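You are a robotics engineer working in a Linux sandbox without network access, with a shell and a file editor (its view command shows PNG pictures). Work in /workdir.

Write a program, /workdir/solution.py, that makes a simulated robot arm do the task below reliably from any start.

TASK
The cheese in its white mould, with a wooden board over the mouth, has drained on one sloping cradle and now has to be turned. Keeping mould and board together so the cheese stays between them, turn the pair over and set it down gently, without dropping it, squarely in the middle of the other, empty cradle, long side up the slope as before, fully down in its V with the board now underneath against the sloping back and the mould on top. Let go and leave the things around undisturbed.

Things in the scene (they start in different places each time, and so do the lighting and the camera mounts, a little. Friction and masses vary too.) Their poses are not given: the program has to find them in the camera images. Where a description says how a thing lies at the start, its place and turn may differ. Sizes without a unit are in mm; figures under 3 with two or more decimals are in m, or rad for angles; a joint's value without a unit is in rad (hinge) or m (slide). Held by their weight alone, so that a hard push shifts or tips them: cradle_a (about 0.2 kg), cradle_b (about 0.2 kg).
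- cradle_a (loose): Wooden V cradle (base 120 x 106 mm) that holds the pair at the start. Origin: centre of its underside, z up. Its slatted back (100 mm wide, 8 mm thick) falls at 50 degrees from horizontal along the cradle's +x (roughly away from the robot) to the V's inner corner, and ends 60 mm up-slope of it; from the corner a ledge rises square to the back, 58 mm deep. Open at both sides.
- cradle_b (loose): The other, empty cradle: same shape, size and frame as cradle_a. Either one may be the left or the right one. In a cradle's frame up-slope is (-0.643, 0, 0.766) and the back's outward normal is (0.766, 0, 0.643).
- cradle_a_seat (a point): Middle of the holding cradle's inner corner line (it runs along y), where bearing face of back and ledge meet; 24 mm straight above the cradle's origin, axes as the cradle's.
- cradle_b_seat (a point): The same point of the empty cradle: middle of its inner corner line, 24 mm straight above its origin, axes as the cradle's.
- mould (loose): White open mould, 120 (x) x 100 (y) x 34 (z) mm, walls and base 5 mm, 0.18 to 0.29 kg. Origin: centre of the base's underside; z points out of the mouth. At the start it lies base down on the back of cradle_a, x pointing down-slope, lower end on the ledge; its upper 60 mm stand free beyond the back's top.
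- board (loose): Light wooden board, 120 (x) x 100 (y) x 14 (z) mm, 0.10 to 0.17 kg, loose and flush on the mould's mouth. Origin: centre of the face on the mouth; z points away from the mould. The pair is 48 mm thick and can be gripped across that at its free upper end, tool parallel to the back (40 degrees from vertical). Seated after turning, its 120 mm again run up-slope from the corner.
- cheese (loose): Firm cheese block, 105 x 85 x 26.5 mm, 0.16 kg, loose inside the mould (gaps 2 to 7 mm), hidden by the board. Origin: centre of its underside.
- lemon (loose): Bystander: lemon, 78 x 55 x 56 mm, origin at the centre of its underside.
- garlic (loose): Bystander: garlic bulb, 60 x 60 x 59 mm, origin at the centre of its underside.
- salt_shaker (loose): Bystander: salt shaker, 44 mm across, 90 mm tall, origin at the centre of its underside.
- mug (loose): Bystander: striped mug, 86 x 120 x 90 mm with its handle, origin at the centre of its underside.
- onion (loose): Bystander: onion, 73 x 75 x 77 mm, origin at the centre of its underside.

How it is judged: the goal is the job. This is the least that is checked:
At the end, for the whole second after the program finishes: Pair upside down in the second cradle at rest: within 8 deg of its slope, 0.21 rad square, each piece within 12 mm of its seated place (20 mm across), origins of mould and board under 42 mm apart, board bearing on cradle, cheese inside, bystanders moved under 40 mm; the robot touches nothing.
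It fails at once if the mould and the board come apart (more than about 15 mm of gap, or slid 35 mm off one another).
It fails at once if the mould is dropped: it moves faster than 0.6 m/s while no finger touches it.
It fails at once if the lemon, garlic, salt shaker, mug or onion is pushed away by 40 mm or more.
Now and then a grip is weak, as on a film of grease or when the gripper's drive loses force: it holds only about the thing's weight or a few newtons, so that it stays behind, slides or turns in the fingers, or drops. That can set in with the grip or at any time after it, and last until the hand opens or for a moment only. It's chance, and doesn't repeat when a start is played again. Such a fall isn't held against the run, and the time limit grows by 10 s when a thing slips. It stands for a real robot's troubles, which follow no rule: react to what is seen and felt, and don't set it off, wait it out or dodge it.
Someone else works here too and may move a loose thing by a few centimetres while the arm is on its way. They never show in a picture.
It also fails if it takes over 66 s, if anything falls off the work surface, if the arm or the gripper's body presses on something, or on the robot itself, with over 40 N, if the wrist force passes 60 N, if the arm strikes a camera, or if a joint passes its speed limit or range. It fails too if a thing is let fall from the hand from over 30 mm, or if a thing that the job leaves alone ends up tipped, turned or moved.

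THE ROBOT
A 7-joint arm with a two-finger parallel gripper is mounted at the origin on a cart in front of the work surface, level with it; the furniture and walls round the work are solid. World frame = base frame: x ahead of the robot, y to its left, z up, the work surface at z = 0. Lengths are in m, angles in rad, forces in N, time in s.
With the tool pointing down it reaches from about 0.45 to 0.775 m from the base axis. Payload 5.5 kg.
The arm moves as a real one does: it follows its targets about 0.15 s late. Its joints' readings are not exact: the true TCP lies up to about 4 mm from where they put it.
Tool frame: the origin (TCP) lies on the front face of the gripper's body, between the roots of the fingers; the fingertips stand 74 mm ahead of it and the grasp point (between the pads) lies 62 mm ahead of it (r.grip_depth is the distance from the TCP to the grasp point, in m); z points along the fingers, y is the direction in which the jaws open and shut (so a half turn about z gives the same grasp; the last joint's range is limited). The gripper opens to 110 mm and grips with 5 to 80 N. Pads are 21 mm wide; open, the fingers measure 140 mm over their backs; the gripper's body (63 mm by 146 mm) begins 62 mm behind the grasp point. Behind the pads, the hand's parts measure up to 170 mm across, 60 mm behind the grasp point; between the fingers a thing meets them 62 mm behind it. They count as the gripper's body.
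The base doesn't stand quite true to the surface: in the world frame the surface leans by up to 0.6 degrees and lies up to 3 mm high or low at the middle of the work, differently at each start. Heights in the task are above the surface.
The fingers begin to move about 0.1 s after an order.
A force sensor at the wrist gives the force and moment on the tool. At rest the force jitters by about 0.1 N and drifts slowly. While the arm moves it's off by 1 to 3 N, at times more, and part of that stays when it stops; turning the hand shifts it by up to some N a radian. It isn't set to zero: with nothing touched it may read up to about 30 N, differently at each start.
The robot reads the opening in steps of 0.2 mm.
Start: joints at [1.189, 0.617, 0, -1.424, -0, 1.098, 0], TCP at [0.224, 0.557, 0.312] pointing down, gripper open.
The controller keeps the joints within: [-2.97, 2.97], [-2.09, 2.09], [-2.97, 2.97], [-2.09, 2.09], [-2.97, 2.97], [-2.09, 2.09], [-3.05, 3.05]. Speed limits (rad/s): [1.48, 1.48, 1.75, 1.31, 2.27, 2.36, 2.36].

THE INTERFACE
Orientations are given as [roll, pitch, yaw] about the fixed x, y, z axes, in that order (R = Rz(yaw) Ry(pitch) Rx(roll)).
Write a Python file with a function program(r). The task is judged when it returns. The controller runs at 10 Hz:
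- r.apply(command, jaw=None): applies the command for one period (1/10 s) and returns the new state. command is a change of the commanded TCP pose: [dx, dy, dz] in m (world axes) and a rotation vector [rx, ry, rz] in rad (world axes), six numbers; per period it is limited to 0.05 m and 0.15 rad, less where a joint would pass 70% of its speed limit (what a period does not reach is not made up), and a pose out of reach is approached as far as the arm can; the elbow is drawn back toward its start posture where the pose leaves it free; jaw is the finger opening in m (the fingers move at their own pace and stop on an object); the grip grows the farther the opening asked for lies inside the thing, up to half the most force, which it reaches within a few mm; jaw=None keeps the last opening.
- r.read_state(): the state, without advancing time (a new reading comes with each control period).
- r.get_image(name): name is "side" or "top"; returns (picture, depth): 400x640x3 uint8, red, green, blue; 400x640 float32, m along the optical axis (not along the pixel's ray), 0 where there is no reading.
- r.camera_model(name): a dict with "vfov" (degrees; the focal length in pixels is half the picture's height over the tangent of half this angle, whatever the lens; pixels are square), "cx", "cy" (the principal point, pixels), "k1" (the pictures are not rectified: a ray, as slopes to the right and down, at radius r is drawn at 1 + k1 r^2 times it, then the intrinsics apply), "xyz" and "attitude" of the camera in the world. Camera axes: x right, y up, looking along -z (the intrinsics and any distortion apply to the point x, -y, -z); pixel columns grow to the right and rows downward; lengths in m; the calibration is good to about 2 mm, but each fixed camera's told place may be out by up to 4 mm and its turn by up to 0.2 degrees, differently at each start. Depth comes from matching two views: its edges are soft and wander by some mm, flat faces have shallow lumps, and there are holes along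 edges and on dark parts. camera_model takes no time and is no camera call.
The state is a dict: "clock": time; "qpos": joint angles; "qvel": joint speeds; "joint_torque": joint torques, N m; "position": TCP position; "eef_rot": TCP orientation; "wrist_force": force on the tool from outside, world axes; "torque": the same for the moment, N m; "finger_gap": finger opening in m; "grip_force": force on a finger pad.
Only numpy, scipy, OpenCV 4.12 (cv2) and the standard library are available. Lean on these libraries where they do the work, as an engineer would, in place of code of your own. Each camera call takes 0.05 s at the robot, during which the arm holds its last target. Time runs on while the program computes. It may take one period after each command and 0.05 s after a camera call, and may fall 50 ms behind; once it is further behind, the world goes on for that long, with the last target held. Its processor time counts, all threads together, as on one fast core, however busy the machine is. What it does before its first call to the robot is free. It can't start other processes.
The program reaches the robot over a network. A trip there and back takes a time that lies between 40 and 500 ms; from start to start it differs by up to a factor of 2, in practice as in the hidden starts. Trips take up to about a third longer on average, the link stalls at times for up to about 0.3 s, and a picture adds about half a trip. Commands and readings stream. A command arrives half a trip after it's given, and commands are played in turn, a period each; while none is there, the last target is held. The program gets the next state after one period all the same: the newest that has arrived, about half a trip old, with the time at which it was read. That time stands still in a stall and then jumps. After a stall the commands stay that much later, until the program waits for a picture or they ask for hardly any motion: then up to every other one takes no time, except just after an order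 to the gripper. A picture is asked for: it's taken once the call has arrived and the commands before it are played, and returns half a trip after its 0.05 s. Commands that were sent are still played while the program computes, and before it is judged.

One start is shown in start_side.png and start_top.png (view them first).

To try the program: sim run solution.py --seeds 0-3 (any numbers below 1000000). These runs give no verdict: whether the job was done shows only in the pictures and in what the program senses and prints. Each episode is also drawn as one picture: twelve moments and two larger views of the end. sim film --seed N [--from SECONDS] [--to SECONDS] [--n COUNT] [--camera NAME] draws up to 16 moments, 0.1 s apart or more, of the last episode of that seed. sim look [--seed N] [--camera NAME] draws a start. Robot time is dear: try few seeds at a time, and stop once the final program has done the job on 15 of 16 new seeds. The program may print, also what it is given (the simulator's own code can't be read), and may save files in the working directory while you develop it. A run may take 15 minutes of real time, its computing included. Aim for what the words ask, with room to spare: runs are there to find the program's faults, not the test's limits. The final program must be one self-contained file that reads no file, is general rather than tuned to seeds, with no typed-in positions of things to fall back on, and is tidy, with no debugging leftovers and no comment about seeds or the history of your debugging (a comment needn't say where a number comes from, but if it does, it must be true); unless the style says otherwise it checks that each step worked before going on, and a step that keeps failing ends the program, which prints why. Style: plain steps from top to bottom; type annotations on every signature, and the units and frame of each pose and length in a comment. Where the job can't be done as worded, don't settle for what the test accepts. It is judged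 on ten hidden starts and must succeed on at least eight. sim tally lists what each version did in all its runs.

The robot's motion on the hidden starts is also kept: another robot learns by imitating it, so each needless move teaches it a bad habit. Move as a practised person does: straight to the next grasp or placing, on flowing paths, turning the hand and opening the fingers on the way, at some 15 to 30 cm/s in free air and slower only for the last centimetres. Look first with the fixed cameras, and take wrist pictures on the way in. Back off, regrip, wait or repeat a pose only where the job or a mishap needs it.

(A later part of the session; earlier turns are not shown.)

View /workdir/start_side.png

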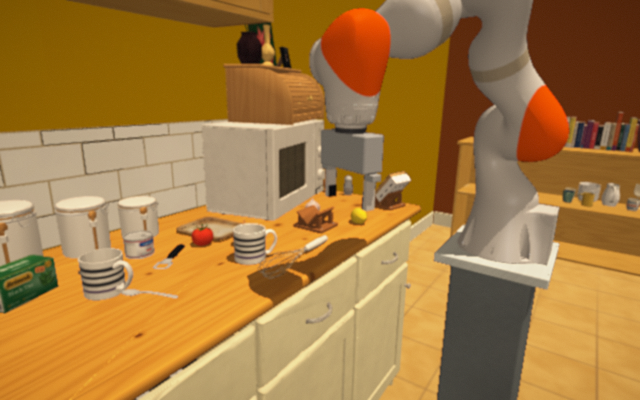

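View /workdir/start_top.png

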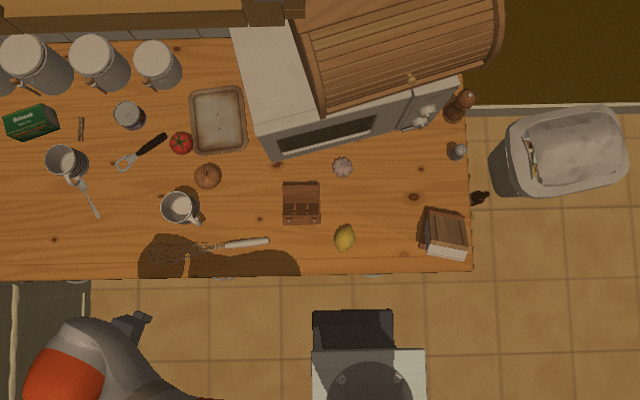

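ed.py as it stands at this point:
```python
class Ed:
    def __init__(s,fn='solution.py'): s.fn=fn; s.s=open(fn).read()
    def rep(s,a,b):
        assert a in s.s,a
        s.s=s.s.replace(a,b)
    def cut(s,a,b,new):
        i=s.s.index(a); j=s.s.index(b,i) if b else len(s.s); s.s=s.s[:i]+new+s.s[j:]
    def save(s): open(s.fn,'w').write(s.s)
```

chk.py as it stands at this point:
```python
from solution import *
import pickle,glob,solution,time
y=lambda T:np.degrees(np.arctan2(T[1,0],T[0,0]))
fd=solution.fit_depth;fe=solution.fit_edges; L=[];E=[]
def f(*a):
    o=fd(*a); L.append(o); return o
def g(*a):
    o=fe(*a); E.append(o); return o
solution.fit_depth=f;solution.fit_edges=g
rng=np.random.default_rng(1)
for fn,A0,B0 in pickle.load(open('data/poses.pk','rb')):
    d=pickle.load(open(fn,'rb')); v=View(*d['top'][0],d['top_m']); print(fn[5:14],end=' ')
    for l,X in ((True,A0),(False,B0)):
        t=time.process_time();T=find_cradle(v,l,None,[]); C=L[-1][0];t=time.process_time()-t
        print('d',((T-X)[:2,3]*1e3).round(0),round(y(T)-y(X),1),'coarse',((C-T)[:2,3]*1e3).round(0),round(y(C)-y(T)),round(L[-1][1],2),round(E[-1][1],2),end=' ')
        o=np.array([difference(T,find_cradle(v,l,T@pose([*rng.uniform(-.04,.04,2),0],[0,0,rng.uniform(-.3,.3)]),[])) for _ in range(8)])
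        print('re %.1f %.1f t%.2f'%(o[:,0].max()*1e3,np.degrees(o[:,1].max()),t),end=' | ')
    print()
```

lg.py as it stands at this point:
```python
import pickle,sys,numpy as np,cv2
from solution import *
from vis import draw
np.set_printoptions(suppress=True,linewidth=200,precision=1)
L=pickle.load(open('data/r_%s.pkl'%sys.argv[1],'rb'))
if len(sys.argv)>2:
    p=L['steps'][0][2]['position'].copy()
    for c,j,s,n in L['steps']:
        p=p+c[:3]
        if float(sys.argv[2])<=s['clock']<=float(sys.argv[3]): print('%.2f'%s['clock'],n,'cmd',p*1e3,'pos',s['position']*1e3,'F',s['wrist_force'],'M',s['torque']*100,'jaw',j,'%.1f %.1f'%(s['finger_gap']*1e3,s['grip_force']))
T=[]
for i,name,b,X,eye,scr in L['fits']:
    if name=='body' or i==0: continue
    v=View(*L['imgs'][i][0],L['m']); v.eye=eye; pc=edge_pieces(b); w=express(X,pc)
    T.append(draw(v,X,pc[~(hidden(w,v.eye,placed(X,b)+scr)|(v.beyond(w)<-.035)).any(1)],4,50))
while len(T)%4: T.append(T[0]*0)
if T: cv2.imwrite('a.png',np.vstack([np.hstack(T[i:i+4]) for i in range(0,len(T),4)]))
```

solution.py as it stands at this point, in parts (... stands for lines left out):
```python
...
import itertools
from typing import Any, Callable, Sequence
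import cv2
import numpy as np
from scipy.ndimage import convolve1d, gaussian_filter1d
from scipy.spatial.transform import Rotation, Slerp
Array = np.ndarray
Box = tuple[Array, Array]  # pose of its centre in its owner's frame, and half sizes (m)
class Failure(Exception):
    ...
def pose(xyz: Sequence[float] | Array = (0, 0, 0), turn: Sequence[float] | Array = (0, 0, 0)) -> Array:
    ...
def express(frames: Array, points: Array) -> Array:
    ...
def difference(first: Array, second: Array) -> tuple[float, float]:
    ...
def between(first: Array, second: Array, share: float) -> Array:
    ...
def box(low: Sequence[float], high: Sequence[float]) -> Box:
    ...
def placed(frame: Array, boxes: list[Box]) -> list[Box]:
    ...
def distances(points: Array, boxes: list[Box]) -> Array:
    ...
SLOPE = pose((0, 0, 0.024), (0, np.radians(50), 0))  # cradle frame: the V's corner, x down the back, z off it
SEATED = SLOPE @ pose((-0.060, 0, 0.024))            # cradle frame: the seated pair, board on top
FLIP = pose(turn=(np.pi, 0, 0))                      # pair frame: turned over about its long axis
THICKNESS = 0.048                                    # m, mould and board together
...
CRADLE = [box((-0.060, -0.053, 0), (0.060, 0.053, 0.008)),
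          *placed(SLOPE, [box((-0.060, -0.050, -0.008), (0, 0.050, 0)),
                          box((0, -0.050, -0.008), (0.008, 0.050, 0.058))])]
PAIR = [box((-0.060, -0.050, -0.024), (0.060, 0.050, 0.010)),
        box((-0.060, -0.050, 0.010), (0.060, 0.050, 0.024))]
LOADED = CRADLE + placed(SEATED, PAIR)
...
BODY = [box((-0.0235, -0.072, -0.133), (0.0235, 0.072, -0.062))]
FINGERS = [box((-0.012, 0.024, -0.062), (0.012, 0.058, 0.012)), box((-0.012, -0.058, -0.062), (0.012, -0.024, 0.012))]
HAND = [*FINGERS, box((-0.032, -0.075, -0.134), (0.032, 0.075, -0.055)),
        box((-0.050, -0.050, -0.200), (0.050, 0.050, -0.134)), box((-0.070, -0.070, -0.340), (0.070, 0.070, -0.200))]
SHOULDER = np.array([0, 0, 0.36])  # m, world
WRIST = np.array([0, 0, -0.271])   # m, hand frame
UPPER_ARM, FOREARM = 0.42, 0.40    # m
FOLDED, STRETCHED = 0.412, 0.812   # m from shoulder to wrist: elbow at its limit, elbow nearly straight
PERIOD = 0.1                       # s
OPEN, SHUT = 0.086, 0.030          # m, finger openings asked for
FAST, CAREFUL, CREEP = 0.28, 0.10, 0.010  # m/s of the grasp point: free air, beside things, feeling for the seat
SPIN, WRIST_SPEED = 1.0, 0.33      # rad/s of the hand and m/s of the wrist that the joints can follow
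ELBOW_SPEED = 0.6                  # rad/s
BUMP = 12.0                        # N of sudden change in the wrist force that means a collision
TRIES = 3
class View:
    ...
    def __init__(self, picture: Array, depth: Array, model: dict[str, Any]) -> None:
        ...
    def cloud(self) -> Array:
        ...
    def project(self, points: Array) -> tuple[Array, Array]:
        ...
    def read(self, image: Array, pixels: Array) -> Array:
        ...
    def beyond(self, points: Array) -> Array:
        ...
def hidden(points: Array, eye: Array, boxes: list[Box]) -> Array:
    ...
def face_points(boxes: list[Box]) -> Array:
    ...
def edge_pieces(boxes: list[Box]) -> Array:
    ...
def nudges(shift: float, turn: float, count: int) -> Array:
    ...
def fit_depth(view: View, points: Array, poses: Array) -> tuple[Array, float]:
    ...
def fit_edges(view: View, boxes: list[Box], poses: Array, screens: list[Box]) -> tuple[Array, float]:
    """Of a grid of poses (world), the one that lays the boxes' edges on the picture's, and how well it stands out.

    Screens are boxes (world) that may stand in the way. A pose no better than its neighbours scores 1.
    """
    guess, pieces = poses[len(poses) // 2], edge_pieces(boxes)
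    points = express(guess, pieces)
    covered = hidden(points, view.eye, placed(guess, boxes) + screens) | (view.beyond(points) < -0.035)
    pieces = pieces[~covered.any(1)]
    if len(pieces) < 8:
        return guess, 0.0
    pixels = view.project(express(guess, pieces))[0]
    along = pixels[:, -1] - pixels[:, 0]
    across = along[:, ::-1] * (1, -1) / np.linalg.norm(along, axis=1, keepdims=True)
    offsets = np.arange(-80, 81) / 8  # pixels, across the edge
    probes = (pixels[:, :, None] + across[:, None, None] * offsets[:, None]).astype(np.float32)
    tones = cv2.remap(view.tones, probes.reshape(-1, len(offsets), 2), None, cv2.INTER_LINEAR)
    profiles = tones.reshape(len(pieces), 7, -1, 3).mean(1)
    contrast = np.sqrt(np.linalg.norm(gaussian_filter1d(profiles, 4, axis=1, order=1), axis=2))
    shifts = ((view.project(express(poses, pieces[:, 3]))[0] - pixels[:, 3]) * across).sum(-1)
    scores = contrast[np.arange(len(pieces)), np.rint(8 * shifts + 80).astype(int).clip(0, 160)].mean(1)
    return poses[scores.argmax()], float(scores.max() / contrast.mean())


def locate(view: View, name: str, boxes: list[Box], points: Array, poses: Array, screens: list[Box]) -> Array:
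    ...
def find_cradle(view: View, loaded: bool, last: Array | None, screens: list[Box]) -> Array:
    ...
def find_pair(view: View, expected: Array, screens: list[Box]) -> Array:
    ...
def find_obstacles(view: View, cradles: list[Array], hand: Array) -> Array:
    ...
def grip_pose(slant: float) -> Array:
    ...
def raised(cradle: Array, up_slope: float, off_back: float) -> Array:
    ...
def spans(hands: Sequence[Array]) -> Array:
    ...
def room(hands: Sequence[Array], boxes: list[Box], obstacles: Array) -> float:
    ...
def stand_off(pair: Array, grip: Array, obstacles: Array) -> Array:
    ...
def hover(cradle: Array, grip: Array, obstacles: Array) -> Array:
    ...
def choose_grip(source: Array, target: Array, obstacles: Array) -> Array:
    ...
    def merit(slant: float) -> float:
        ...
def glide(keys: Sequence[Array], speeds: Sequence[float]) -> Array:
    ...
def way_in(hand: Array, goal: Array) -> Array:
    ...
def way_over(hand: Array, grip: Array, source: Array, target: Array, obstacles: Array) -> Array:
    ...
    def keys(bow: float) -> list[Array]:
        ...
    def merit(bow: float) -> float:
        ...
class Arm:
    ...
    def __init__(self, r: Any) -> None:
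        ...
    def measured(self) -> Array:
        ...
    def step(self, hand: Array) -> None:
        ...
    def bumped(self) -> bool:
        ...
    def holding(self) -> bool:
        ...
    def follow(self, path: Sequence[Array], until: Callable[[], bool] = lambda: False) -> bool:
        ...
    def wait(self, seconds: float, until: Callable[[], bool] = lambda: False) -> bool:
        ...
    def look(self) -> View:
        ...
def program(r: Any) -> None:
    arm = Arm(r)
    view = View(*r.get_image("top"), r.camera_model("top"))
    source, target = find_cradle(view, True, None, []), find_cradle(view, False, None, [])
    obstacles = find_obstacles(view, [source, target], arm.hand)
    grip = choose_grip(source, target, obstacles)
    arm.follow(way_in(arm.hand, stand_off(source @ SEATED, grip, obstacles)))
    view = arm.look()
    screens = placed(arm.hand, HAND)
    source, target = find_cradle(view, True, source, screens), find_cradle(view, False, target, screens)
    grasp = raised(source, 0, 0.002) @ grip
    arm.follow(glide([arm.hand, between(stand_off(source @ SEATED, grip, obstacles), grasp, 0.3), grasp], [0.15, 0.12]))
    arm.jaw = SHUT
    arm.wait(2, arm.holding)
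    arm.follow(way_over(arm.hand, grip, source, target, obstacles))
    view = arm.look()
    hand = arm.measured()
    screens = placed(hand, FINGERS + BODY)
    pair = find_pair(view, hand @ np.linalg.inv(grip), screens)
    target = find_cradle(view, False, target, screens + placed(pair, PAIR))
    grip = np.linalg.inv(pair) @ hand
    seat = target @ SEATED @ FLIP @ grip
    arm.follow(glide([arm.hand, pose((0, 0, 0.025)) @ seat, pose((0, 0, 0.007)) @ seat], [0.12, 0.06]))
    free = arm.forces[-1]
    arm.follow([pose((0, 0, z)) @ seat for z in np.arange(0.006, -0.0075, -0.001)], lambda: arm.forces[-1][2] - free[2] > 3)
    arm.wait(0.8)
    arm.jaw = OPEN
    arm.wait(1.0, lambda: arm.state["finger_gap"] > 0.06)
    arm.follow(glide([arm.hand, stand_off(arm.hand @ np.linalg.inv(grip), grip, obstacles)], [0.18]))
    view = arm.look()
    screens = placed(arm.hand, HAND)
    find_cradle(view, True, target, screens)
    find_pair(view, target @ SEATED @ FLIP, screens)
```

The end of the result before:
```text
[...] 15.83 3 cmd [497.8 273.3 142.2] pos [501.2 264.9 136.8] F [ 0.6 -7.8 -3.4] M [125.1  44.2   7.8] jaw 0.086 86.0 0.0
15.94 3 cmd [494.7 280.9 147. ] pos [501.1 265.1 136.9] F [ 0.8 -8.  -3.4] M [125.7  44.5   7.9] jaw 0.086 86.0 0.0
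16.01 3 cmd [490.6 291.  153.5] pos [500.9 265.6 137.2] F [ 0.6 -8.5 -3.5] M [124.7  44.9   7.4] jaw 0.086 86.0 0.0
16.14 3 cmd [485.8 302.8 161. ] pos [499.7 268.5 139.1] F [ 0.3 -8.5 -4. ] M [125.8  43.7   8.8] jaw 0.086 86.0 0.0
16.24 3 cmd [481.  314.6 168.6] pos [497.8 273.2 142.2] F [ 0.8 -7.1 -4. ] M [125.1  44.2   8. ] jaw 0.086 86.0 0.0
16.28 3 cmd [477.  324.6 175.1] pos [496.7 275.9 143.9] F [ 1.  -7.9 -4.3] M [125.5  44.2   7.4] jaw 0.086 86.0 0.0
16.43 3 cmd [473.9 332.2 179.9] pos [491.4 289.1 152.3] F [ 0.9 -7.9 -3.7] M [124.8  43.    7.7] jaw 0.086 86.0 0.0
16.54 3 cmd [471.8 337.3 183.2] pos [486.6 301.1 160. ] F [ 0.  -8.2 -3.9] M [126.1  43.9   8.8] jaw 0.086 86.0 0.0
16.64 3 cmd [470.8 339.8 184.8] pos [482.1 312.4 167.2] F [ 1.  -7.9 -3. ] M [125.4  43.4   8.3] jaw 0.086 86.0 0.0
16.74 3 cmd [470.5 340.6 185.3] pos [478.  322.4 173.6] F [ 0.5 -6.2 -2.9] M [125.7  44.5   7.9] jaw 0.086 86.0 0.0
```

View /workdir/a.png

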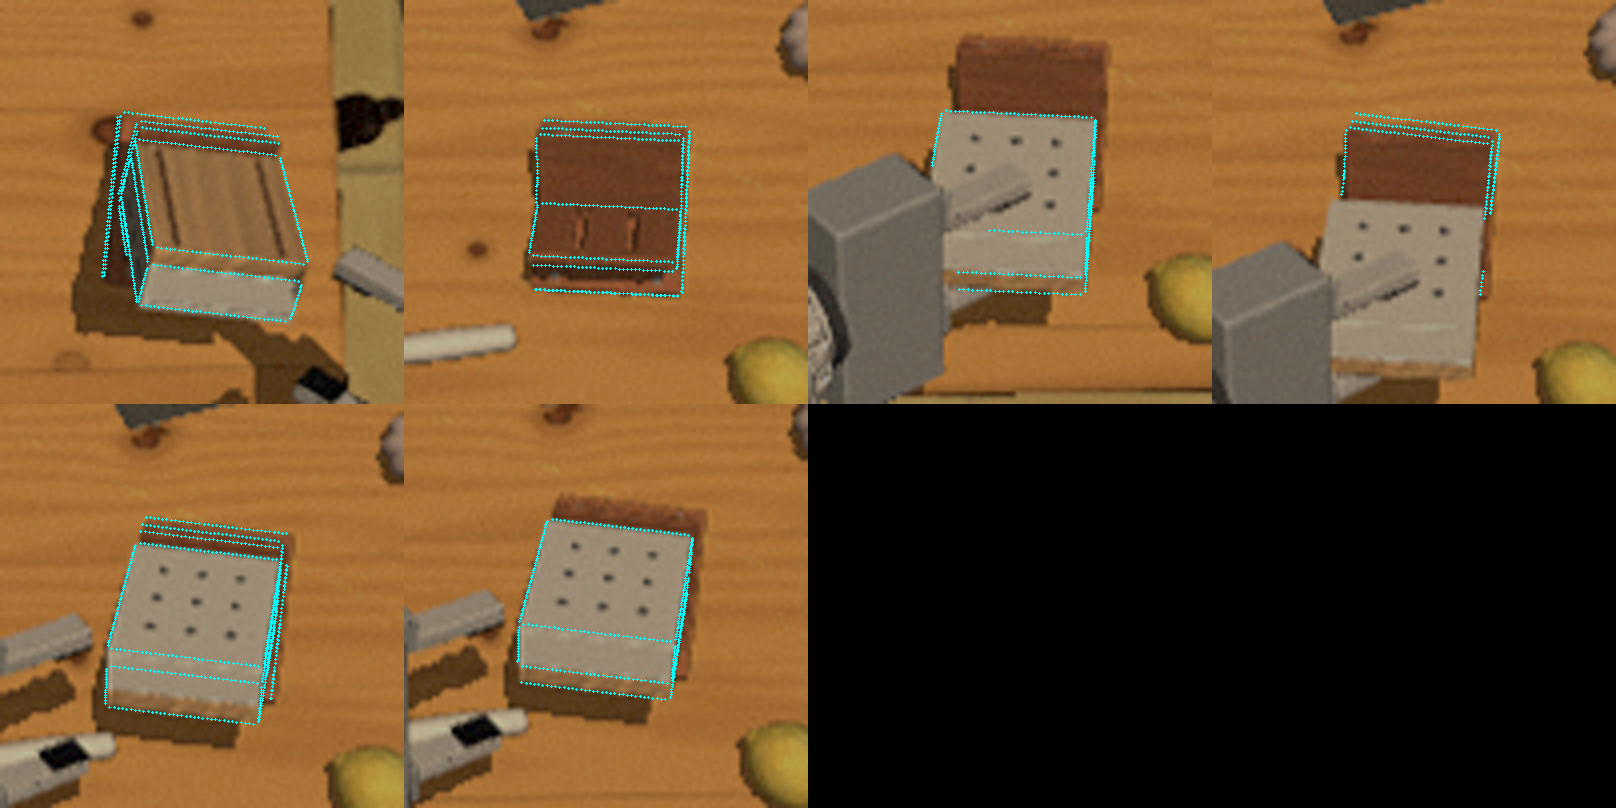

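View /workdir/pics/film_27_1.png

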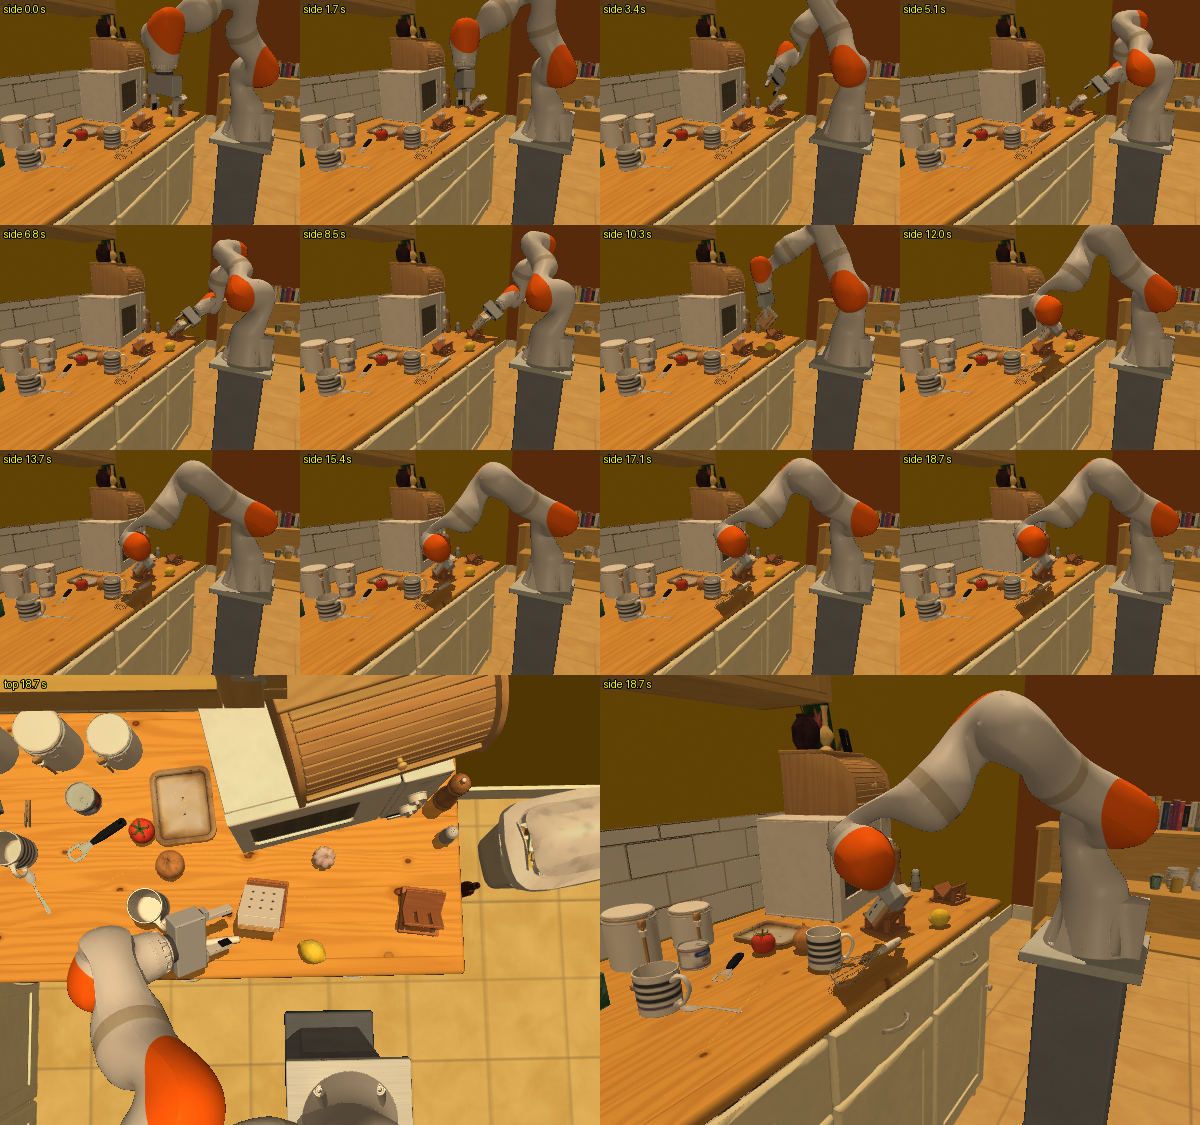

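```bash
cd /workdir; python3 - <<'E'
from ed import Ed
e=Ed()
e.rep('''    pixels = view.project(express(guess, pieces))[0]
''','''    points = express(guess, pieces)
    rays = points[:, 3] - view.eye
    aside = np.cross(rays, points[:, -1] - points[:, 0])
    aside *= 0.0015 / np.linalg.norm(aside, axis=1, keepdims=True)
    inner = hidden(points[:, 3] + 0.2 * rays + np.array([aside, -aside]), view.eye, placed(guess, boxes)).all(0)
    weights = np.where(inner, 0.3, 1)  # the outline is surer to show than an edge between two faces
    pixels = view.project(points)[0]
''')
e.rep(".clip(0, 160)].mean(1)",".clip(0, 160)] @ weights")
e.rep("scores.max() / contrast.mean()","scores.max() / (contrast.mean(1) @ weights)")
e.cut("    arm.follow(glide([arm.hand, pose((0, 0, 0.025))","    arm.jaw = OPEN","""    arm.follow(glide([arm.hand, pose((0, 0, 0.025)) @ seat, pose((0, 0, 0.007)) @ seat], [0.12, 0.06]))
    for d in (0.004,0.003,0.002,0.0015,0.001):
        arm.jaw=0.0479-d; arm.wait(0.3)
    free = arm.forces[-1]
    arm.follow([pose((0, 0, z)) @ seat for z in np.arange(0.006, -0.0075, -0.0006)], lambda: arm.forces[-1][2] - free[2] > 2)
    arm.wait(0.8)
""")
e.save()
E
export OMP_NUM_THREADS=1 OPENBLAS_NUM_THREADS=1; python3 chk.py | cut -c1-170
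cat solution.py wrap.txt > dev.py; sim run dev.py --seeds 0-1;  python3 lg.py 444288 11.3 16.5 | cut -c1-150; python3 lg.py 457779 13.5 18 | cut -c1-150
```

```text
c0_432336 d [-0.  0.] 0.3 coarse [-3. -3.] 0 0.3 2.27 re 0.4 0.5 t0.11 | d [-1. -0.] 0.5 coarse [-4. -3.] -1 0.46 2.15 re 0.5 0.7 t0.09 | 
c1_457779 d [-1. -1.] -0.1 coarse [-3.  0.] 2 0.34 1.9 re 0.6 0.7 t0.10 | d [1. 1.] -0.9 coarse [-3. -2.] -4 0.4 1.93 re 0.4 0.7 t0.12 | 
c2_444288 d [-1.  1.] -0.3 coarse [5. 9.] 0 0.35 2.48 re 0.4 0.3 t0.10 | d [-1.  0.] 0.2 coarse [ 1. -3.] 2 0.42 1.93 re 0.7 0.6 t0.11 | 
c3_428330 d [-0.  1.] 0.1 coarse [1. 2.] 6 0.33 2.21 re 0.5 0.3 t0.14 | d [-0.  0.] 0.1 coarse [ 1. -2.] -2 0.49 1.85 re 0.4 0.3 t0.11 | 
c4_422131 d [-0.  0.] -0.3 coarse [-1. -5.] -4 0.36 2.04 re 0.5 0.7 t0.10 | d [0. 1.] -0.5 coarse [-1. -3.] 1 0.4 2.4 re 0.5 0.3 t0.11 | 
c5_456214 d [-1. -0.] -0.6 coarse [-1.  5.] -2 0.34 2.39 re 0.4 0.5 t0.13 | d [-0.  1.] 0.0 coarse [-1. -1.] -4 0.4 2.37 re 0.5 0.1 t0.10 | 
d_404091. d [-2.  3.] -0.5 coarse [ 1. -1.] 3 0.34 2.11 re 0.5 0.4 t0.10 | d [-1.  0.] -0.0 coarse [2. 1.] 6 0.43 2.09 re 0.6 0.6 t0.08 | 
d_415520. d [-1. -0.] -0.4 coarse [-5.  0.] -2 0.35 2.17 re 0.4 0.3 t0.14 | d [-0.  1.] 0.1 coarse [-1.  0.] -3 0.4 2.16 re 0.4 0.5 t0.09 | 
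d_417882. d [-0.  1.] 0.8 coarse [-3. -6.] 1 0.38 1.9 re 0.7 0.3 t0.14 | d [-0.  1.] 0.7 coarse [-4. -3.] -2 0.44 1.89 re 0.7 0.4 t0.11 | 
d_418211. d [ 0. -1.] 0.4 coarse [ 0. -8.] -4 0.38 2.04 re 0.5 0.3 t0.14 | d [-0.  1.] 0.0 coarse [-5.  0.] 1 0.43 2.12 re 0.6 0.4 t0.11 | 
d_418500. d [-0.  0.] -0.1 coarse [ 1. -7.] 3 0.34 2.47 re 0.5 0.2 t0.10 | d [-1.  1.] -0.1 coarse [-1. -4.] 1 0.39 1.7 re 0.5 0.2 t0.11 | 
d_421802. d [-1.  0.] 0.5 coarse [-1. -1.] 4 0.41 2.3 re 0.6 0.5 t0.13 | d [-1.  2.] 0.4 coarse [ -3. -10.] 4 0.53 1.93 re 0.3 0.3 t0.12 | 
d_422955. d [-1. -0.] 0.9 coarse [ 0. -8.] -4 0.33 2.19 re 0.4 0.3 t0.12 | d [-0. -0.] -0.6 coarse [-0. -5.] 3 0.39 2.13 re 0.4 0.4 t0.11 | 
d_424089. d [-0. -0.] -0.5 coarse [-2.  4.] -2 0.35 2.15 re 0.5 0.7 t0.13 | d [-0. -1.] 0.5 coarse [0. 0.] 3 0.41 1.63 re 0.7 0.5 t0.08 | 
d_425667. d [-1.  1.] 0.6 coarse [ 3. -6.] 6 0.35 2.24 re 0.6 0.5 t0.13 | d [-0. -0.] 0.0 coarse [-0.  2.] 2 0.47 2.17 re 0.5 0.7 t0.11 | 
d_427678. d [-1. -1.] 0.5 coarse [-2.  5.] -3 0.3 2.11 re 0.9 0.8 t0.12 | d [ 1. -1.] -0.0 coarse [ 1. -2.] -5 0.38 2.41 re 0.4 0.3 t0.09 | 
d_440614. d [-0.  1.] -0.3 coarse [-0. -1.] 4 0.46 2.36 re 0.4 0.3 t0.10 | d [ 1. -2.] -0.2 coarse [-3. -5.] -7 0.42 2.08 re 0.4 0.5 t0.10 | 
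d_440623. d [-1.  1.] 0.5 coarse [1. 1.] 1 0.31 2.28 re 2.8 0.6 t0.10 | d [-1. -1.] -0.4 coarse [-3. -7.] 2 0.43 1.83 re 0.4 0.7 t0.08 | 
d_441639. d [-0.  1.] 0.1 coarse [-1.  0.] -1 0.33 2.1 re 0.6 0.2 t0.11 | d [-0.  1.] -0.1 coarse [ 2. -2.] 7 0.45 2.11 re 0.3 0.5 t0.07 | 
d_443475. d [-0. -3.] -0.2 coarse [-0.  3.] 2 0.31 2.03 re 0.4 0.4 t0.09 | d [ 1. -0.] 0.7 coarse [-5. -3.] -2 0.43 1.81 re 0.5 0.5 t0.09 | 
d_443965. d [-0.  1.] 0.2 coarse [ 1. -7.] -2 0.39 2.28 re 0.4 0.4 t0.12 | d [-1.  1.] 0.7 coarse [-1. -3.] 6 0.42 1.85 re 0.6 0.6 t0.09 | 
d_453740. d [-1. -1.] 0.6 coarse [1. 8.] -3 0.34 2.13 re 0.5 0.4 t0.14 | d [1. 1.] -0.6 coarse [-1. -1.] 6 0.39 1.94 re 0.5 0.5 t0.07 | 
d_454935. d [-1. -1.] -0.8 coarse [ 1. -6.] 6 0.33 2.1 re 0.6 0.4 t0.10 | d [-1. -1.] -0.0 coarse [ 0. -1.] -2 0.48 2.31 re 0.4 0.3 t0.09 | 
d_457154. d [-1.  1.] 0.0 coarse [-2. -5.] 0 0.36 2.3 re 0.7 0.5 t0.11 | d [ 1. -1.] -0.3 coarse [1. 3.] -2 0.41 1.78 re 0.5 0.6 t0.07 | 
seed 0: ran (18.58 s, 0.54 s of it while the program computed)
  peaks (forces smoothed over 0.04 s; joint_speed as a share of its limit): {'wrist_N': 32.32, 'joint_speed': 0.48}
  printed:
    id 444288
    t0.3 cradle with th [561.9 112.3   0. ] yaw -28.4 d0.35 e2.48 cam [0. 0.] 0.00
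    t0.4 empty cradle [ 681.9 -136.7    0. ] yaw 9.4 d0.42 e1.93 cam [0. 0.] 0.00
    t3.5 cradle with th [560.3 109.5   0. ] yaw -28.0 d0.36 e2.41 cam [-2.  -2.5] 2.57
    t3.6 empty cradle [ 680.5 -139.5    0. ] yaw 9.0 d0.42 e1.91 cam [-2.  -2.5] 2.57
    t10.0 mould and boar [ 621.6 -149.5  150.7] yaw 8.7 d0.36 e2.30 cam [-2. -2.] 2.69
    t10.0 empty cradle [ 680.7 -139.     0. ] yaw 9.0 d0.55 e1.88 cam [-2. -2.] 2.69
    t17.1 cradle with th [ 681.5 -139.7    0. ] yaw 9.4 d0.37 e1.80 cam [-2.5 -2. ] 2.66
    t17.2 mould and boar [ 661.9 -144.5   84.4] yaw 9.2 d0.32 e2.43 cam [-2.5 -2. ] 2.66
seed 1: ran (20.41 s, 0.6 s of it while the program computed)
  peaks (forces smoothed over 0.04 s; joint_speed as a share of its limit): {'wrist_N': 42.91, 'joint_speed': 0.48}
  printed:
    id 457779
    t0.4 cradle with th [ 520.  -189.7    0. ] yaw -7.3 d0.34 e1.90 cam [0. 0.] 0.00
    t0.5 empty cradle [549.1 209.6   0. ] yaw -4.4 d0.40 e1.93 cam [0. 0.] 0.00
    t5.3 cradle with th [ 523. -194.    0.] yaw -6.8 d0.35 e1.90 cam [ 3.  -4.5] 3.06
    t5.4 empty cradle [551.8 205.2   0. ] yaw -4.1 d0.41 e1.95 cam [ 3.  -4.5] 3.06
    t12.2 mould and boar [495.  212.3 147.7] yaw -4.1 d0.40 e3.64 cam [ 3. -3.] 3.05
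    t12.2 empty cradle [553.8 209.6   0. ] yaw -9.3 d0.56 e2.29 cam [ 3. -3.] 3.05
    t18.9 cradle with th [554. 211.   0.] yaw -9.2 d0.41 e2.36 cam [ 3.5 -2.5] 2.59
    t19.0 mould and boar [534.5 214.4  84.9] yaw -9.3 d0.38 e3.32 cam [ 3.5 -2.5] 2.59
seed 0 drawn, picture: /workdir/pics/film_29_0.png
seed 1 drawn, picture: /workdir/pics/film_29_1.png
2 run
11.30 3 cmd [ 628.6 -199.3  141.2] pos [ 625.4 -199.9  155. ] F [  6.8   5.4 -23.5] M [-242.5   70.8  -20.4] jaw 0.03 47.9 40.0
11.40 3 cmd [ 628.6 -199.3  140.8] pos [ 627.3 -199.5  149.6] F [  7.3   5.6 -24.1] M [-243.6   70.4  -19.6] jaw 0.03 47.9 40.0
11.47 3 cmd [ 628.6 -199.3  140.8] pos [ 628.  -199.4  146.8] F [  7.1   5.6 -24.8] M [-245.7   70.7  -18.2] jaw 0.043899999999999995 47.9 40.0
11.60 3 cmd [ 628.6 -199.3  140.8] pos [ 628.4 -199.3  143. ] F [  6.8   5.9 -23.6] M [-242.5   71.   -17.7] jaw 0.043899999999999995 47.9 40.0
11.69 3 cmd [ 628.6 -199.3  140.8] pos [ 628.5 -199.3  141.5] F [  6.9   5.5 -23.3] M [-243.4   71.1  -17.9] jaw 0.043899999999999995 47.9 40.0
11.78 3 cmd [ 628.6 -199.3  140.8] pos [ 628.5 -199.3  140.8] F [  7.5   5.6 -23.6] M [-242.9   69.4  -19. ] jaw 0.044899999999999995 47.9 40.0
11.90 3 cmd [ 628.6 -199.3  140.8] pos [ 628.5 -199.3  140.6] F [  7.4   5.7 -23.7] M [-241.4   69.9  -19.1] jaw 0.044899999999999995 47.9 40.0
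11.99 3 cmd [ 628.6 -199.3  140.8] pos [ 628.5 -199.3  140.5] F [  7.4   5.9 -23.5] M [-242.2   70.3  -19.7] jaw 0.044899999999999995 47.9 40.0
12.10 3 cmd [ 628.6 -199.3  140.8] pos [ 628.5 -199.3  140.5] F [  7.3   5.7 -23.7] M [-241.2   69.6  -18.7] jaw 0.045899999999999996 47.9 40.0
12.18 3 cmd [ 628.6 -199.3  140.8] pos [ 628.5 -199.3  140.5] F [  7.4   5.9 -23.6] M [-241.9   69.4  -19.2] jaw 0.045899999999999996 47.9 40.0
12.27 3 cmd [ 628.6 -199.3  140.8] pos [ 628.5 -199.3  140.5] F [  7.2   5.6 -23.6] M [-241.5   69.7  -18.8] jaw 0.045899999999999996 47.9 40.0
12.39 3 cmd [ 628.6 -199.3  140.8] pos [ 628.5 -199.3  140.5] F [  7.4   5.9 -23.6] M [-241.    70.7  -19.1] jaw 0.0464 47.9 40.0
12.50 3 cmd [ 628.6 -199.3  140.8] pos [ 628.5 -199.3  140.5] F [  7.4   5.9 -23.5] M [-241.3   68.7  -19.2] jaw 0.0464 47.9 40.0
12.58 3 cmd [ 628.6 -199.3  140.8] pos [ 628.5 -199.3  140.5] F [  7.4   5.9 -23.6] M [-241.5   69.6  -19.8] jaw 0.0464 47.9 40.0
12.70 3 cmd [ 628.6 -199.3  140.8] pos [ 628.5 -199.3  140.5] F [  7.5   6.  -23.6] M [-241.5   69.4  -18.4] jaw 0.0469 47.9 40.0
12.75 3 cmd [ 628.6 -199.3  140.8] pos [ 628.5 -199.3  140.5] F [  7.2   5.8 -23.5] M [-241.1   70.2  -19.8] jaw 0.0469 47.9 40.0
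12.90 3 cmd [ 628.6 -199.3  140.8] pos [ 628.5 -199.3  140.5] F [  7.4   6.  -23.5] M [-241.4   70.3  -18.6] jaw 0.0469 47.9 40.0
12.98 3 cmd [ 628.6 -199.3  139.8] pos [ 628.5 -199.3  140.5] F [  7.3   5.9 -23.5] M [-240.5   69.3  -19. ] jaw 0.0469 47.9 40.0
13.10 3 cmd [ 628.6 -199.3  139.2] pos [ 628.5 -199.3  140.5] F [  7.4   5.9 -23.7] M [-241.    70.5  -20.7] jaw 0.0469 47.9 39.8
13.20 3 cmd [ 628.6 -199.3  138.6] pos [ 628.5 -199.3  140.5] F [  7.5   6.  -23.5] M [-242.1   69.9  -18.9] jaw 0.0469 47.9 39.8
13.29 3 cmd [ 628.6 -199.3  138. ] pos [ 628.5 -199.3  140.4] F [  7.3   5.8 -23.4] M [-240.3   69.4  -20.1] jaw 0.0469 47.9 39.8
13.37 3 cmd [ 628.6 -199.3  137.4] pos [ 628.5 -199.3  140. ] F [  7.1   5.9 -23.5] M [-241.2   70.1  -17.6] jaw 0.0469 47.9 39.8
13.45 3 cmd [ 628.6 -199.3  136.8] pos [ 628.5 -199.3  139.4] F [  6.7   6.3 -23.2] M [-240.1   71.9  -17.5] jaw 0.0469 47.9 39.8
13.58 3 cmd [ 628.6 -199.3  136.2] pos [ 628.5 -199.3  138.6] F [  6.9   6.  -23.4] M [-241.    71.4  -18.3] jaw 0.0469 47.9 39.8
13.67 3 cmd [ 628.6 -199.3  135.6] pos [ 628.5 -199.3  138.1] F [  7.1   5.8 -23.6] M [-242.5   71.   -18.4] jaw 0.0469 47.9 39.8
13.79 3 cmd [ 628.6 -199.3  135. ] pos [ 628.5 -199.3  137.3] F [  6.9   5.6 -23.4] M [-241.3   70.1  -18.8] jaw 0.0469 47.9 39.8
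13.88 3 cmd [ 628.6 -199.3  134.4] pos [ 628.5 -199.3  136.8] F [  6.5   5.8 -22.5] M [-230.9   66.6  -13.9] jaw 0.0469 47.9 39.8
14.00 3 cmd [ 628.6 -199.3  133.8] pos [ 628.5 -199.3  136.1] F [  5.3   6.3 -18.1] M [-175.1   49.8    7.1] jaw 0.0469 47.9 39.9
14.06 3 cmd [ 628.6 -199.3  133.8] pos [ 628.6 -199.3  136. ] F [  4.8   5.9 -13.7] M [-123.2   25.5   10.5] jaw 0.0469 47.9 39.9
14.19 3 cmd [ 628.6 -199.3  133.8] pos [ 628.7 -199.2  135.8] F [ 3.   4.7 -3.2] M [  8.2 -27.9  34.4] jaw 0.0469 47.9 39.9
14.30 3 cmd [ 628.6 -199.3  133.8] pos [ 628.8 -199.2  135.6] F [1.4 4.1 5.7] M [129.1 -65.6  57. ] jaw 0.0469 47.9 40.0
14.38 3 cmd [ 628.6 -199.3  133.8] pos [ 628.9 -199.1  135.5] F [ 0.4  3.4 10.7] M [199.5 -85.3  69.9] jaw 0.0469 47.9 40.0
14.49 3 cmd [ 628.6 -199.3  133.8] pos [ 628.9 -199.1  135.4] F [-0.3  3.1 12.8] M [231.8 -92.4  81.4] jaw 0.0469 47.9 40.0
14.60 3 cmd [ 628.6 -199.3  133.8] pos [ 628.9 -199.1  135.4] F [-0.5  3.3 13.1] M [235.2 -90.3  84.1] jaw 0.0469 47.9 40.0
14.68 3 cmd [ 628.6 -199.3  133.8] pos [ 628.9 -199.1  135.4] F [-0.6  3.1 13. ] M [235.3 -89.3  85.4] jaw 0.0469 47.9 40.0
14.78 3 cmd [ 628.6 -199.3  133.8] pos [ 628.9 -199.1  135.4] F [-0.7  3.2 13. ] M [235.5 -89.5  85.6] jaw 0.0469 47.9 40.0
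14.90 3 cmd [ 628.6 -199.3  133.8] pos [ 628.9 -199.1  135.4] F [-0.7  3.2 12.9] M [235.2 -89.3  84.7] jaw 0.086 47.9 40.0
15.00 3 cmd [ 628.6 -199.3  133.8] pos [ 628.9 -199.1  135.4] F [-0.6  3.2 12.8] M [234.7 -89.   84.7] jaw 0.086 47.9 40.0
15.09 3 cmd [ 628.6 -199.3  133.8] pos [ 628.9 -199.1  135.4] F [-0.6  3.3 12.8] M [233.6 -88.4  85.7] jaw 0.086 47.9 40.0
15.17 3 cmd [ 628.6 -199.3  133.8] pos [ 628.9 -199.1  135.4] F [-0.7  3.3 12.8] M [233.7 -88.6  85.7] jaw 0.086 47.9 40.0
15.29 3 cmd [ 628.6 -199.3  133.8] pos [ 628.7 -199.3  134. ] F [  6.9   5.9 -19. ] M [-163.1   34.5  -18. ] jaw 0.086 70.6 0.0
15.40 3 cmd [ 628.3 -200.1  134.4] pos [ 628.6 -199.3  133.8] F [  7.    5.7 -18.5] M [-160.9   32.9  -17.8] jaw 0.086 84.4 0.0
15.51 3 cmd [ 627.3 -202.7  136. ] pos [ 628.6 -199.3  133.8] F [  7.    5.6 -18.6] M [-161.    33.3  -18.3] jaw 0.086 85.8 0.0
15.59 3 cmd [ 625.4 -207.8  139.2] pos [ 628.6 -199.3  133.8] F [  6.9   5.6 -18.4] M [-161.3   32.9  -18.5] jaw 0.086 86.0 0.0
15.66 3 cmd [ 622.5 -215.5  144. ] pos [ 628.6 -199.3  133.8] F [  7.2   5.7 -18.8] M [-160.    33.4  -19.4] jaw 0.086 86.0 0.0
15.79 3 cmd [ 618.7 -225.7  150.4] pos [ 628.4 -199.9  134.2] F [  7.6   6.4 -19. ] M [-160.7   34.3  -18.2] jaw 0.086 86.0 0.0
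15.89 3 cmd [ 614.2 -237.6  157.9] pos [ 627.6 -201.8  135.4] F [  7.5   6.7 -19.2] M [-160.4   34.4  -17.8] jaw 0.086 86.0 0.0
16.00 3 cmd [ 609.7 -249.5  165.4] pos [ 626.  -206.2  138.2] F [  7.2   6.6 -18.4] M [-160.    33.9  -18. ] jaw 0.086 86.0 0.0
16.10 3 cmd [ 605.9 -259.7  171.8] pos [ 623.5 -212.9  142.4] F [  7.8   6.5 -19.1] M [-160.7   33.1  -17.9] jaw 0.086 86.0 0.0
16.20 3 cmd [ 603.  -267.4  176.7] pos [ 620.1 -222.   148.1] F [  7.1   5.8 -19.6] M [-160.5   33.4  -19. ] jaw 0.086 86.0 0.0
16.30 3 cmd [ 601.1 -272.5  179.9] pos [ 616. -233.  155.] F [  7.4   5.1 -19.1] M [-161.7   33.2  -18.1] jaw 0.086 86.0 0.0
16.40 3 cmd [ 600.1 -275.1  181.5] pos [ 611.7 -244.6  162.3] F [  5.8   4.8 -18. ] M [-161.2   33.7  -18.5] jaw 0.086 86.0 0.0
16.48 3 cmd [ 599.8 -275.9  182. ] pos [ 608.4 -253.5  167.9] F [  7.3   5.5 -18.9] M [-160.1   33.1  -17.8] jaw 0.086 86.0 0.0
13.57 3 cmd [498.9 267.9 144.1] pos [497.6 267.8 152.2] F [ 0.6 -8.  -9.2] M [218.9  84.7   9.7] jaw 0.03 47.9 40.0
13.68 3 cmd [498.9 267.9 144.1] pos [498.4 267.9 148.5] F [ 0.9 -7.8 -9.2] M [217.6  84.5   8.1] jaw 0.043899999999999995 47.9 40.0
13.72 3 cmd [498.9 267.9 144.1] pos [498.6 267.9 147.3] F [ 0.3 -7.6 -9.7] M [217.9  85.9   7.3] jaw 0.043899999999999995 47.9 40.0
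13.86 3 cmd [498.9 267.9 144.1] pos [498.8 267.9 144.8] F [ 1.2 -7.3 -9.2] M [206.8  73.9  16.6] jaw 0.043899999999999995 47.9 40.0
13.97 3 cmd [498.9 267.9 144.1] pos [498.8 267.9 144.1] F [ 0.6 -7.4 -8.2] M [202.7  76.2   9.6] jaw 0.044899999999999995 47.9 40.0
14.05 3 cmd [498.9 267.9 144.1] pos [498.8 267.9 143.9] F [ 0.5 -7.4 -8.1] M [201.5  77.    8.1] jaw 0.044899999999999995 47.9 40.0
14.17 3 cmd [498.9 267.9 144.1] pos [498.8 267.9 143.9] F [ 0.5 -7.4 -8. ] M [203.9  76.2   8.9] jaw 0.044899999999999995 47.9 40.0
14.25 3 cmd [498.9 267.9 144.1] pos [498.8 267.9 143.9] F [ 0.4 -7.3 -8. ] M [202.1  75.6   9. ] jaw 0.045899999999999996 47.9 40.0
14.37 3 cmd [498.9 267.9 144.1] pos [498.8 267.9 143.9] F [ 0.4 -7.3 -8.1] M [202.6  76.    9.1] jaw 0.045899999999999996 47.9 40.0
14.45 3 cmd [498.9 267.9 144.1] pos [498.8 268.  143.9] F [ 0.2 -7.3 -8.1] M [203.9  76.8   9.4] jaw 0.045899999999999996 47.9 40.0
14.57 3 cmd [498.9 267.9 144.1] pos [498.8 268.  143.9] F [ 0.4 -7.1 -8. ] M [203.7  75.9  10.7] jaw 0.0464 47.9 40.0
14.68 3 cmd [498.9 267.9 144.1] pos [498.8 267.9 143.9] F [ 0.5 -7.3 -8.3] M [203.5  76.5   9.5] jaw 0.0464 47.9 40.0
14.78 3 cmd [498.9 267.9 144.1] pos [498.8 268.  143.9] F [ 0.5 -7.2 -8.2] M [204.2  75.7  10.2] jaw 0.0464 47.9 40.0
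14.87 3 cmd [498.9 267.9 144.1] pos [498.8 268.  143.9] F [ 0.3 -7.3 -8.4] M [206.   77.    8.9] jaw 0.0469 47.9 40.0
14.92 3 cmd [498.9 267.9 144.1] pos [498.8 268.  143.9] F [ 0.4 -7.1 -8.2] M [204.7  76.5  10.9] jaw 0.0469 47.9 40.0
15.07 3 cmd [498.9 267.9 144.1] pos [498.8 268.  143.9] F [ 0.5 -7.1 -8.2] M [205.4  76.5  10.6] jaw 0.0469 47.9 40.0
15.18 3 cmd [498.9 267.9 143.1] pos [498.8 268.  143.9] F [ 0.4 -7.2 -8.1] M [205.4  77.3  10.9] jaw 0.0469 47.9 40.0
15.28 3 cmd [498.9 267.9 142.5] pos [498.8 268.  143.9] F [ 0.2 -7.1 -8.3] M [205.7  76.7  10.1] jaw 0.0469 47.9 40.0
15.35 3 cmd [498.9 267.9 141.9] pos [498.8 268.  143.9] F [ 0.5 -7.2 -8.1] M [205.5  77.5  10.2] jaw 0.0469 47.9 40.0
15.47 3 cmd [498.9 267.9 141.3] pos [498.8 267.9 143.7] F [ 0.4 -7.6 -7.7] M [199.8  75.5   9.6] jaw 0.0469 47.9 40.0
15.53 3 cmd [498.9 267.9 140.7] pos [498.8 268.  143.3] F [ 0.4 -7.3 -8.2] M [201.5  75.8   9.7] jaw 0.0469 47.9 40.0
15.68 3 cmd [498.9 267.9 140.1] pos [498.8 267.9 142.4] F [ 0.2 -7.5 -8.1] M [201.3  76.2   9.3] jaw 0.0469 47.9 40.0
15.78 3 cmd [498.9 267.9 139.5] pos [498.8 267.9 141.8] F [ 0.4 -7.4 -8.5] M [201.4  75.5   9. ] jaw 0.0469 47.9 40.0
15.87 3 cmd [498.9 267.9 138.9] pos [498.8 267.9 141.4] F [-1.1 -6.1  0.6] M [71.7 33.3  4.2] jaw 0.0469 47.9 40.0
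15.94 3 cmd [498.9 267.9 138.9] pos [498.9 267.9 141.3] F [-2.4 -4.7  9.3] M [-37.5  16.6 -12.8] jaw 0.0469 47.9 39.9
16.07 3 cmd [498.9 267.9 138.9] pos [499.  267.8 141.1] F [-5.1 -3.  23.9] M [-230.5  -29.3  -35. ] jaw 0.0469 47.9 39.7
16.18 3 cmd [498.9 267.9 138.9] pos [499.1 267.8 140.9] F [-7.  -1.4 35.1] M [-375.3  -81.   -54.3] jaw 0.0469 47.9 39.6
16.24 3 cmd [498.9 267.9 138.9] pos [499.2 267.8 140.8] F [-5.4 -0.9 36.9] M [-397.6 -108.3  -31.3] jaw 0.0469 47.9 39.6
16.38 3 cmd [498.9 267.9 138.9] pos [499.2 267.8 140.6] F [-4.6 -1.2 38.2] M [-423.  -118.9  -28.5] jaw 0.0469 47.9 39.6
16.47 3 cmd [498.9 267.9 138.9] pos [499.2 267.8 140.6] F [-4.6 -1.  38.3] M [-425.  -122.9  -26.3] jaw 0.0469 47.9 39.6
16.56 3 cmd [498.9 267.9 138.9] pos [499.2 267.8 140.6] F [-4.5 -1.1 38.1] M [-424.8 -122.8  -25.4] jaw 0.0469 47.9 39.6
16.68 3 cmd [498.9 267.9 138.9] pos [499.2 267.8 140.6] F [-4.7 -1.  38.3] M [-425.8 -122.6  -25.8] jaw 0.0469 47.9 39.6
16.77 3 cmd [498.9 267.9 138.9] pos [499.2 267.8 140.6] F [-4.7 -1.  38.6] M [-426.7 -123.3  -26. ] jaw 0.086 47.9 39.6
16.85 3 cmd [498.9 267.9 138.9] pos [499.3 267.8 140.6] F [-4.8 -0.9 38.6] M [-427.2 -124.1  -25.8] jaw 0.086 47.9 39.6
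16.97 3 cmd [498.9 267.9 138.9] pos [499.3 267.8 140.6] F [-4.7 -0.8 38.7] M [-427.7 -124.1  -26.3] jaw 0.086 47.9 39.6
17.07 3 cmd [498.9 267.9 138.9] pos [499.2 267.9 140.1] F [-2.7 -8.9 -6.4] M [137.2  57.9 -11.1] jaw 0.086 50.7 0.0
17.17 3 cmd [498.9 267.9 138.9] pos [498.9 267.9 139. ] F [ 0.4 -7.4 -3.4] M [125.9  41.8   7.3] jaw 0.086 77.0 0.0
17.27 3 cmd [498.6 268.7 139.4] pos [498.9 267.9 138.9] F [ 0.3 -7.2 -3. ] M [126.   40.7   7.5] jaw 0.086 85.1 0.0
17.37 3 cmd [497.6 271.3 141. ] pos [498.9 267.9 138.9] F [ 0.6 -7.4 -3.4] M [125.5  41.2   7.6] jaw 0.086 85.8 0.0
17.47 3 cmd [495.7 276.4 144.3] pos [498.9 267.9 138.9] F [ 0.4 -7.3 -3.3] M [126.7  41.    7.5] jaw 0.086 86.0 0.0
17.52 3 cmd [492.8 284.  149.1] pos [498.9 267.9 138.9] F [ 0.6 -7.5 -3.3] M [126.4  40.9   7.6] jaw 0.086 86.0 0.0
17.67 3 cmd [489.  294.2 155.6] pos [498.5 268.8 139.5] F [ 0.5 -7.8 -3.6] M [126.1  39.7   7.9] jaw 0.086 86.0 0.0
17.74 3 cmd [484.5 306.1 163.1] pos [497.9 270.4 140.5] F [ 0.7 -7.2 -3.9] M [126.2  40.8   7.3] jaw 0.086 86.0 0.0
17.88 3 cmd [480.  318.  170.7] pos [495.7 276.3 144.2] F [ 1.4 -8.3 -3.4] M [125.3  40.9   9.2] jaw 0.086 86.0 0.0
17.97 3 cmd [476.2 328.2 177.2] pos [493.3 282.8 148.4] F [ 1.4 -8.  -4.1] M [127.   40.7   8.6] jaw 0.086 86.0 0.0
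```

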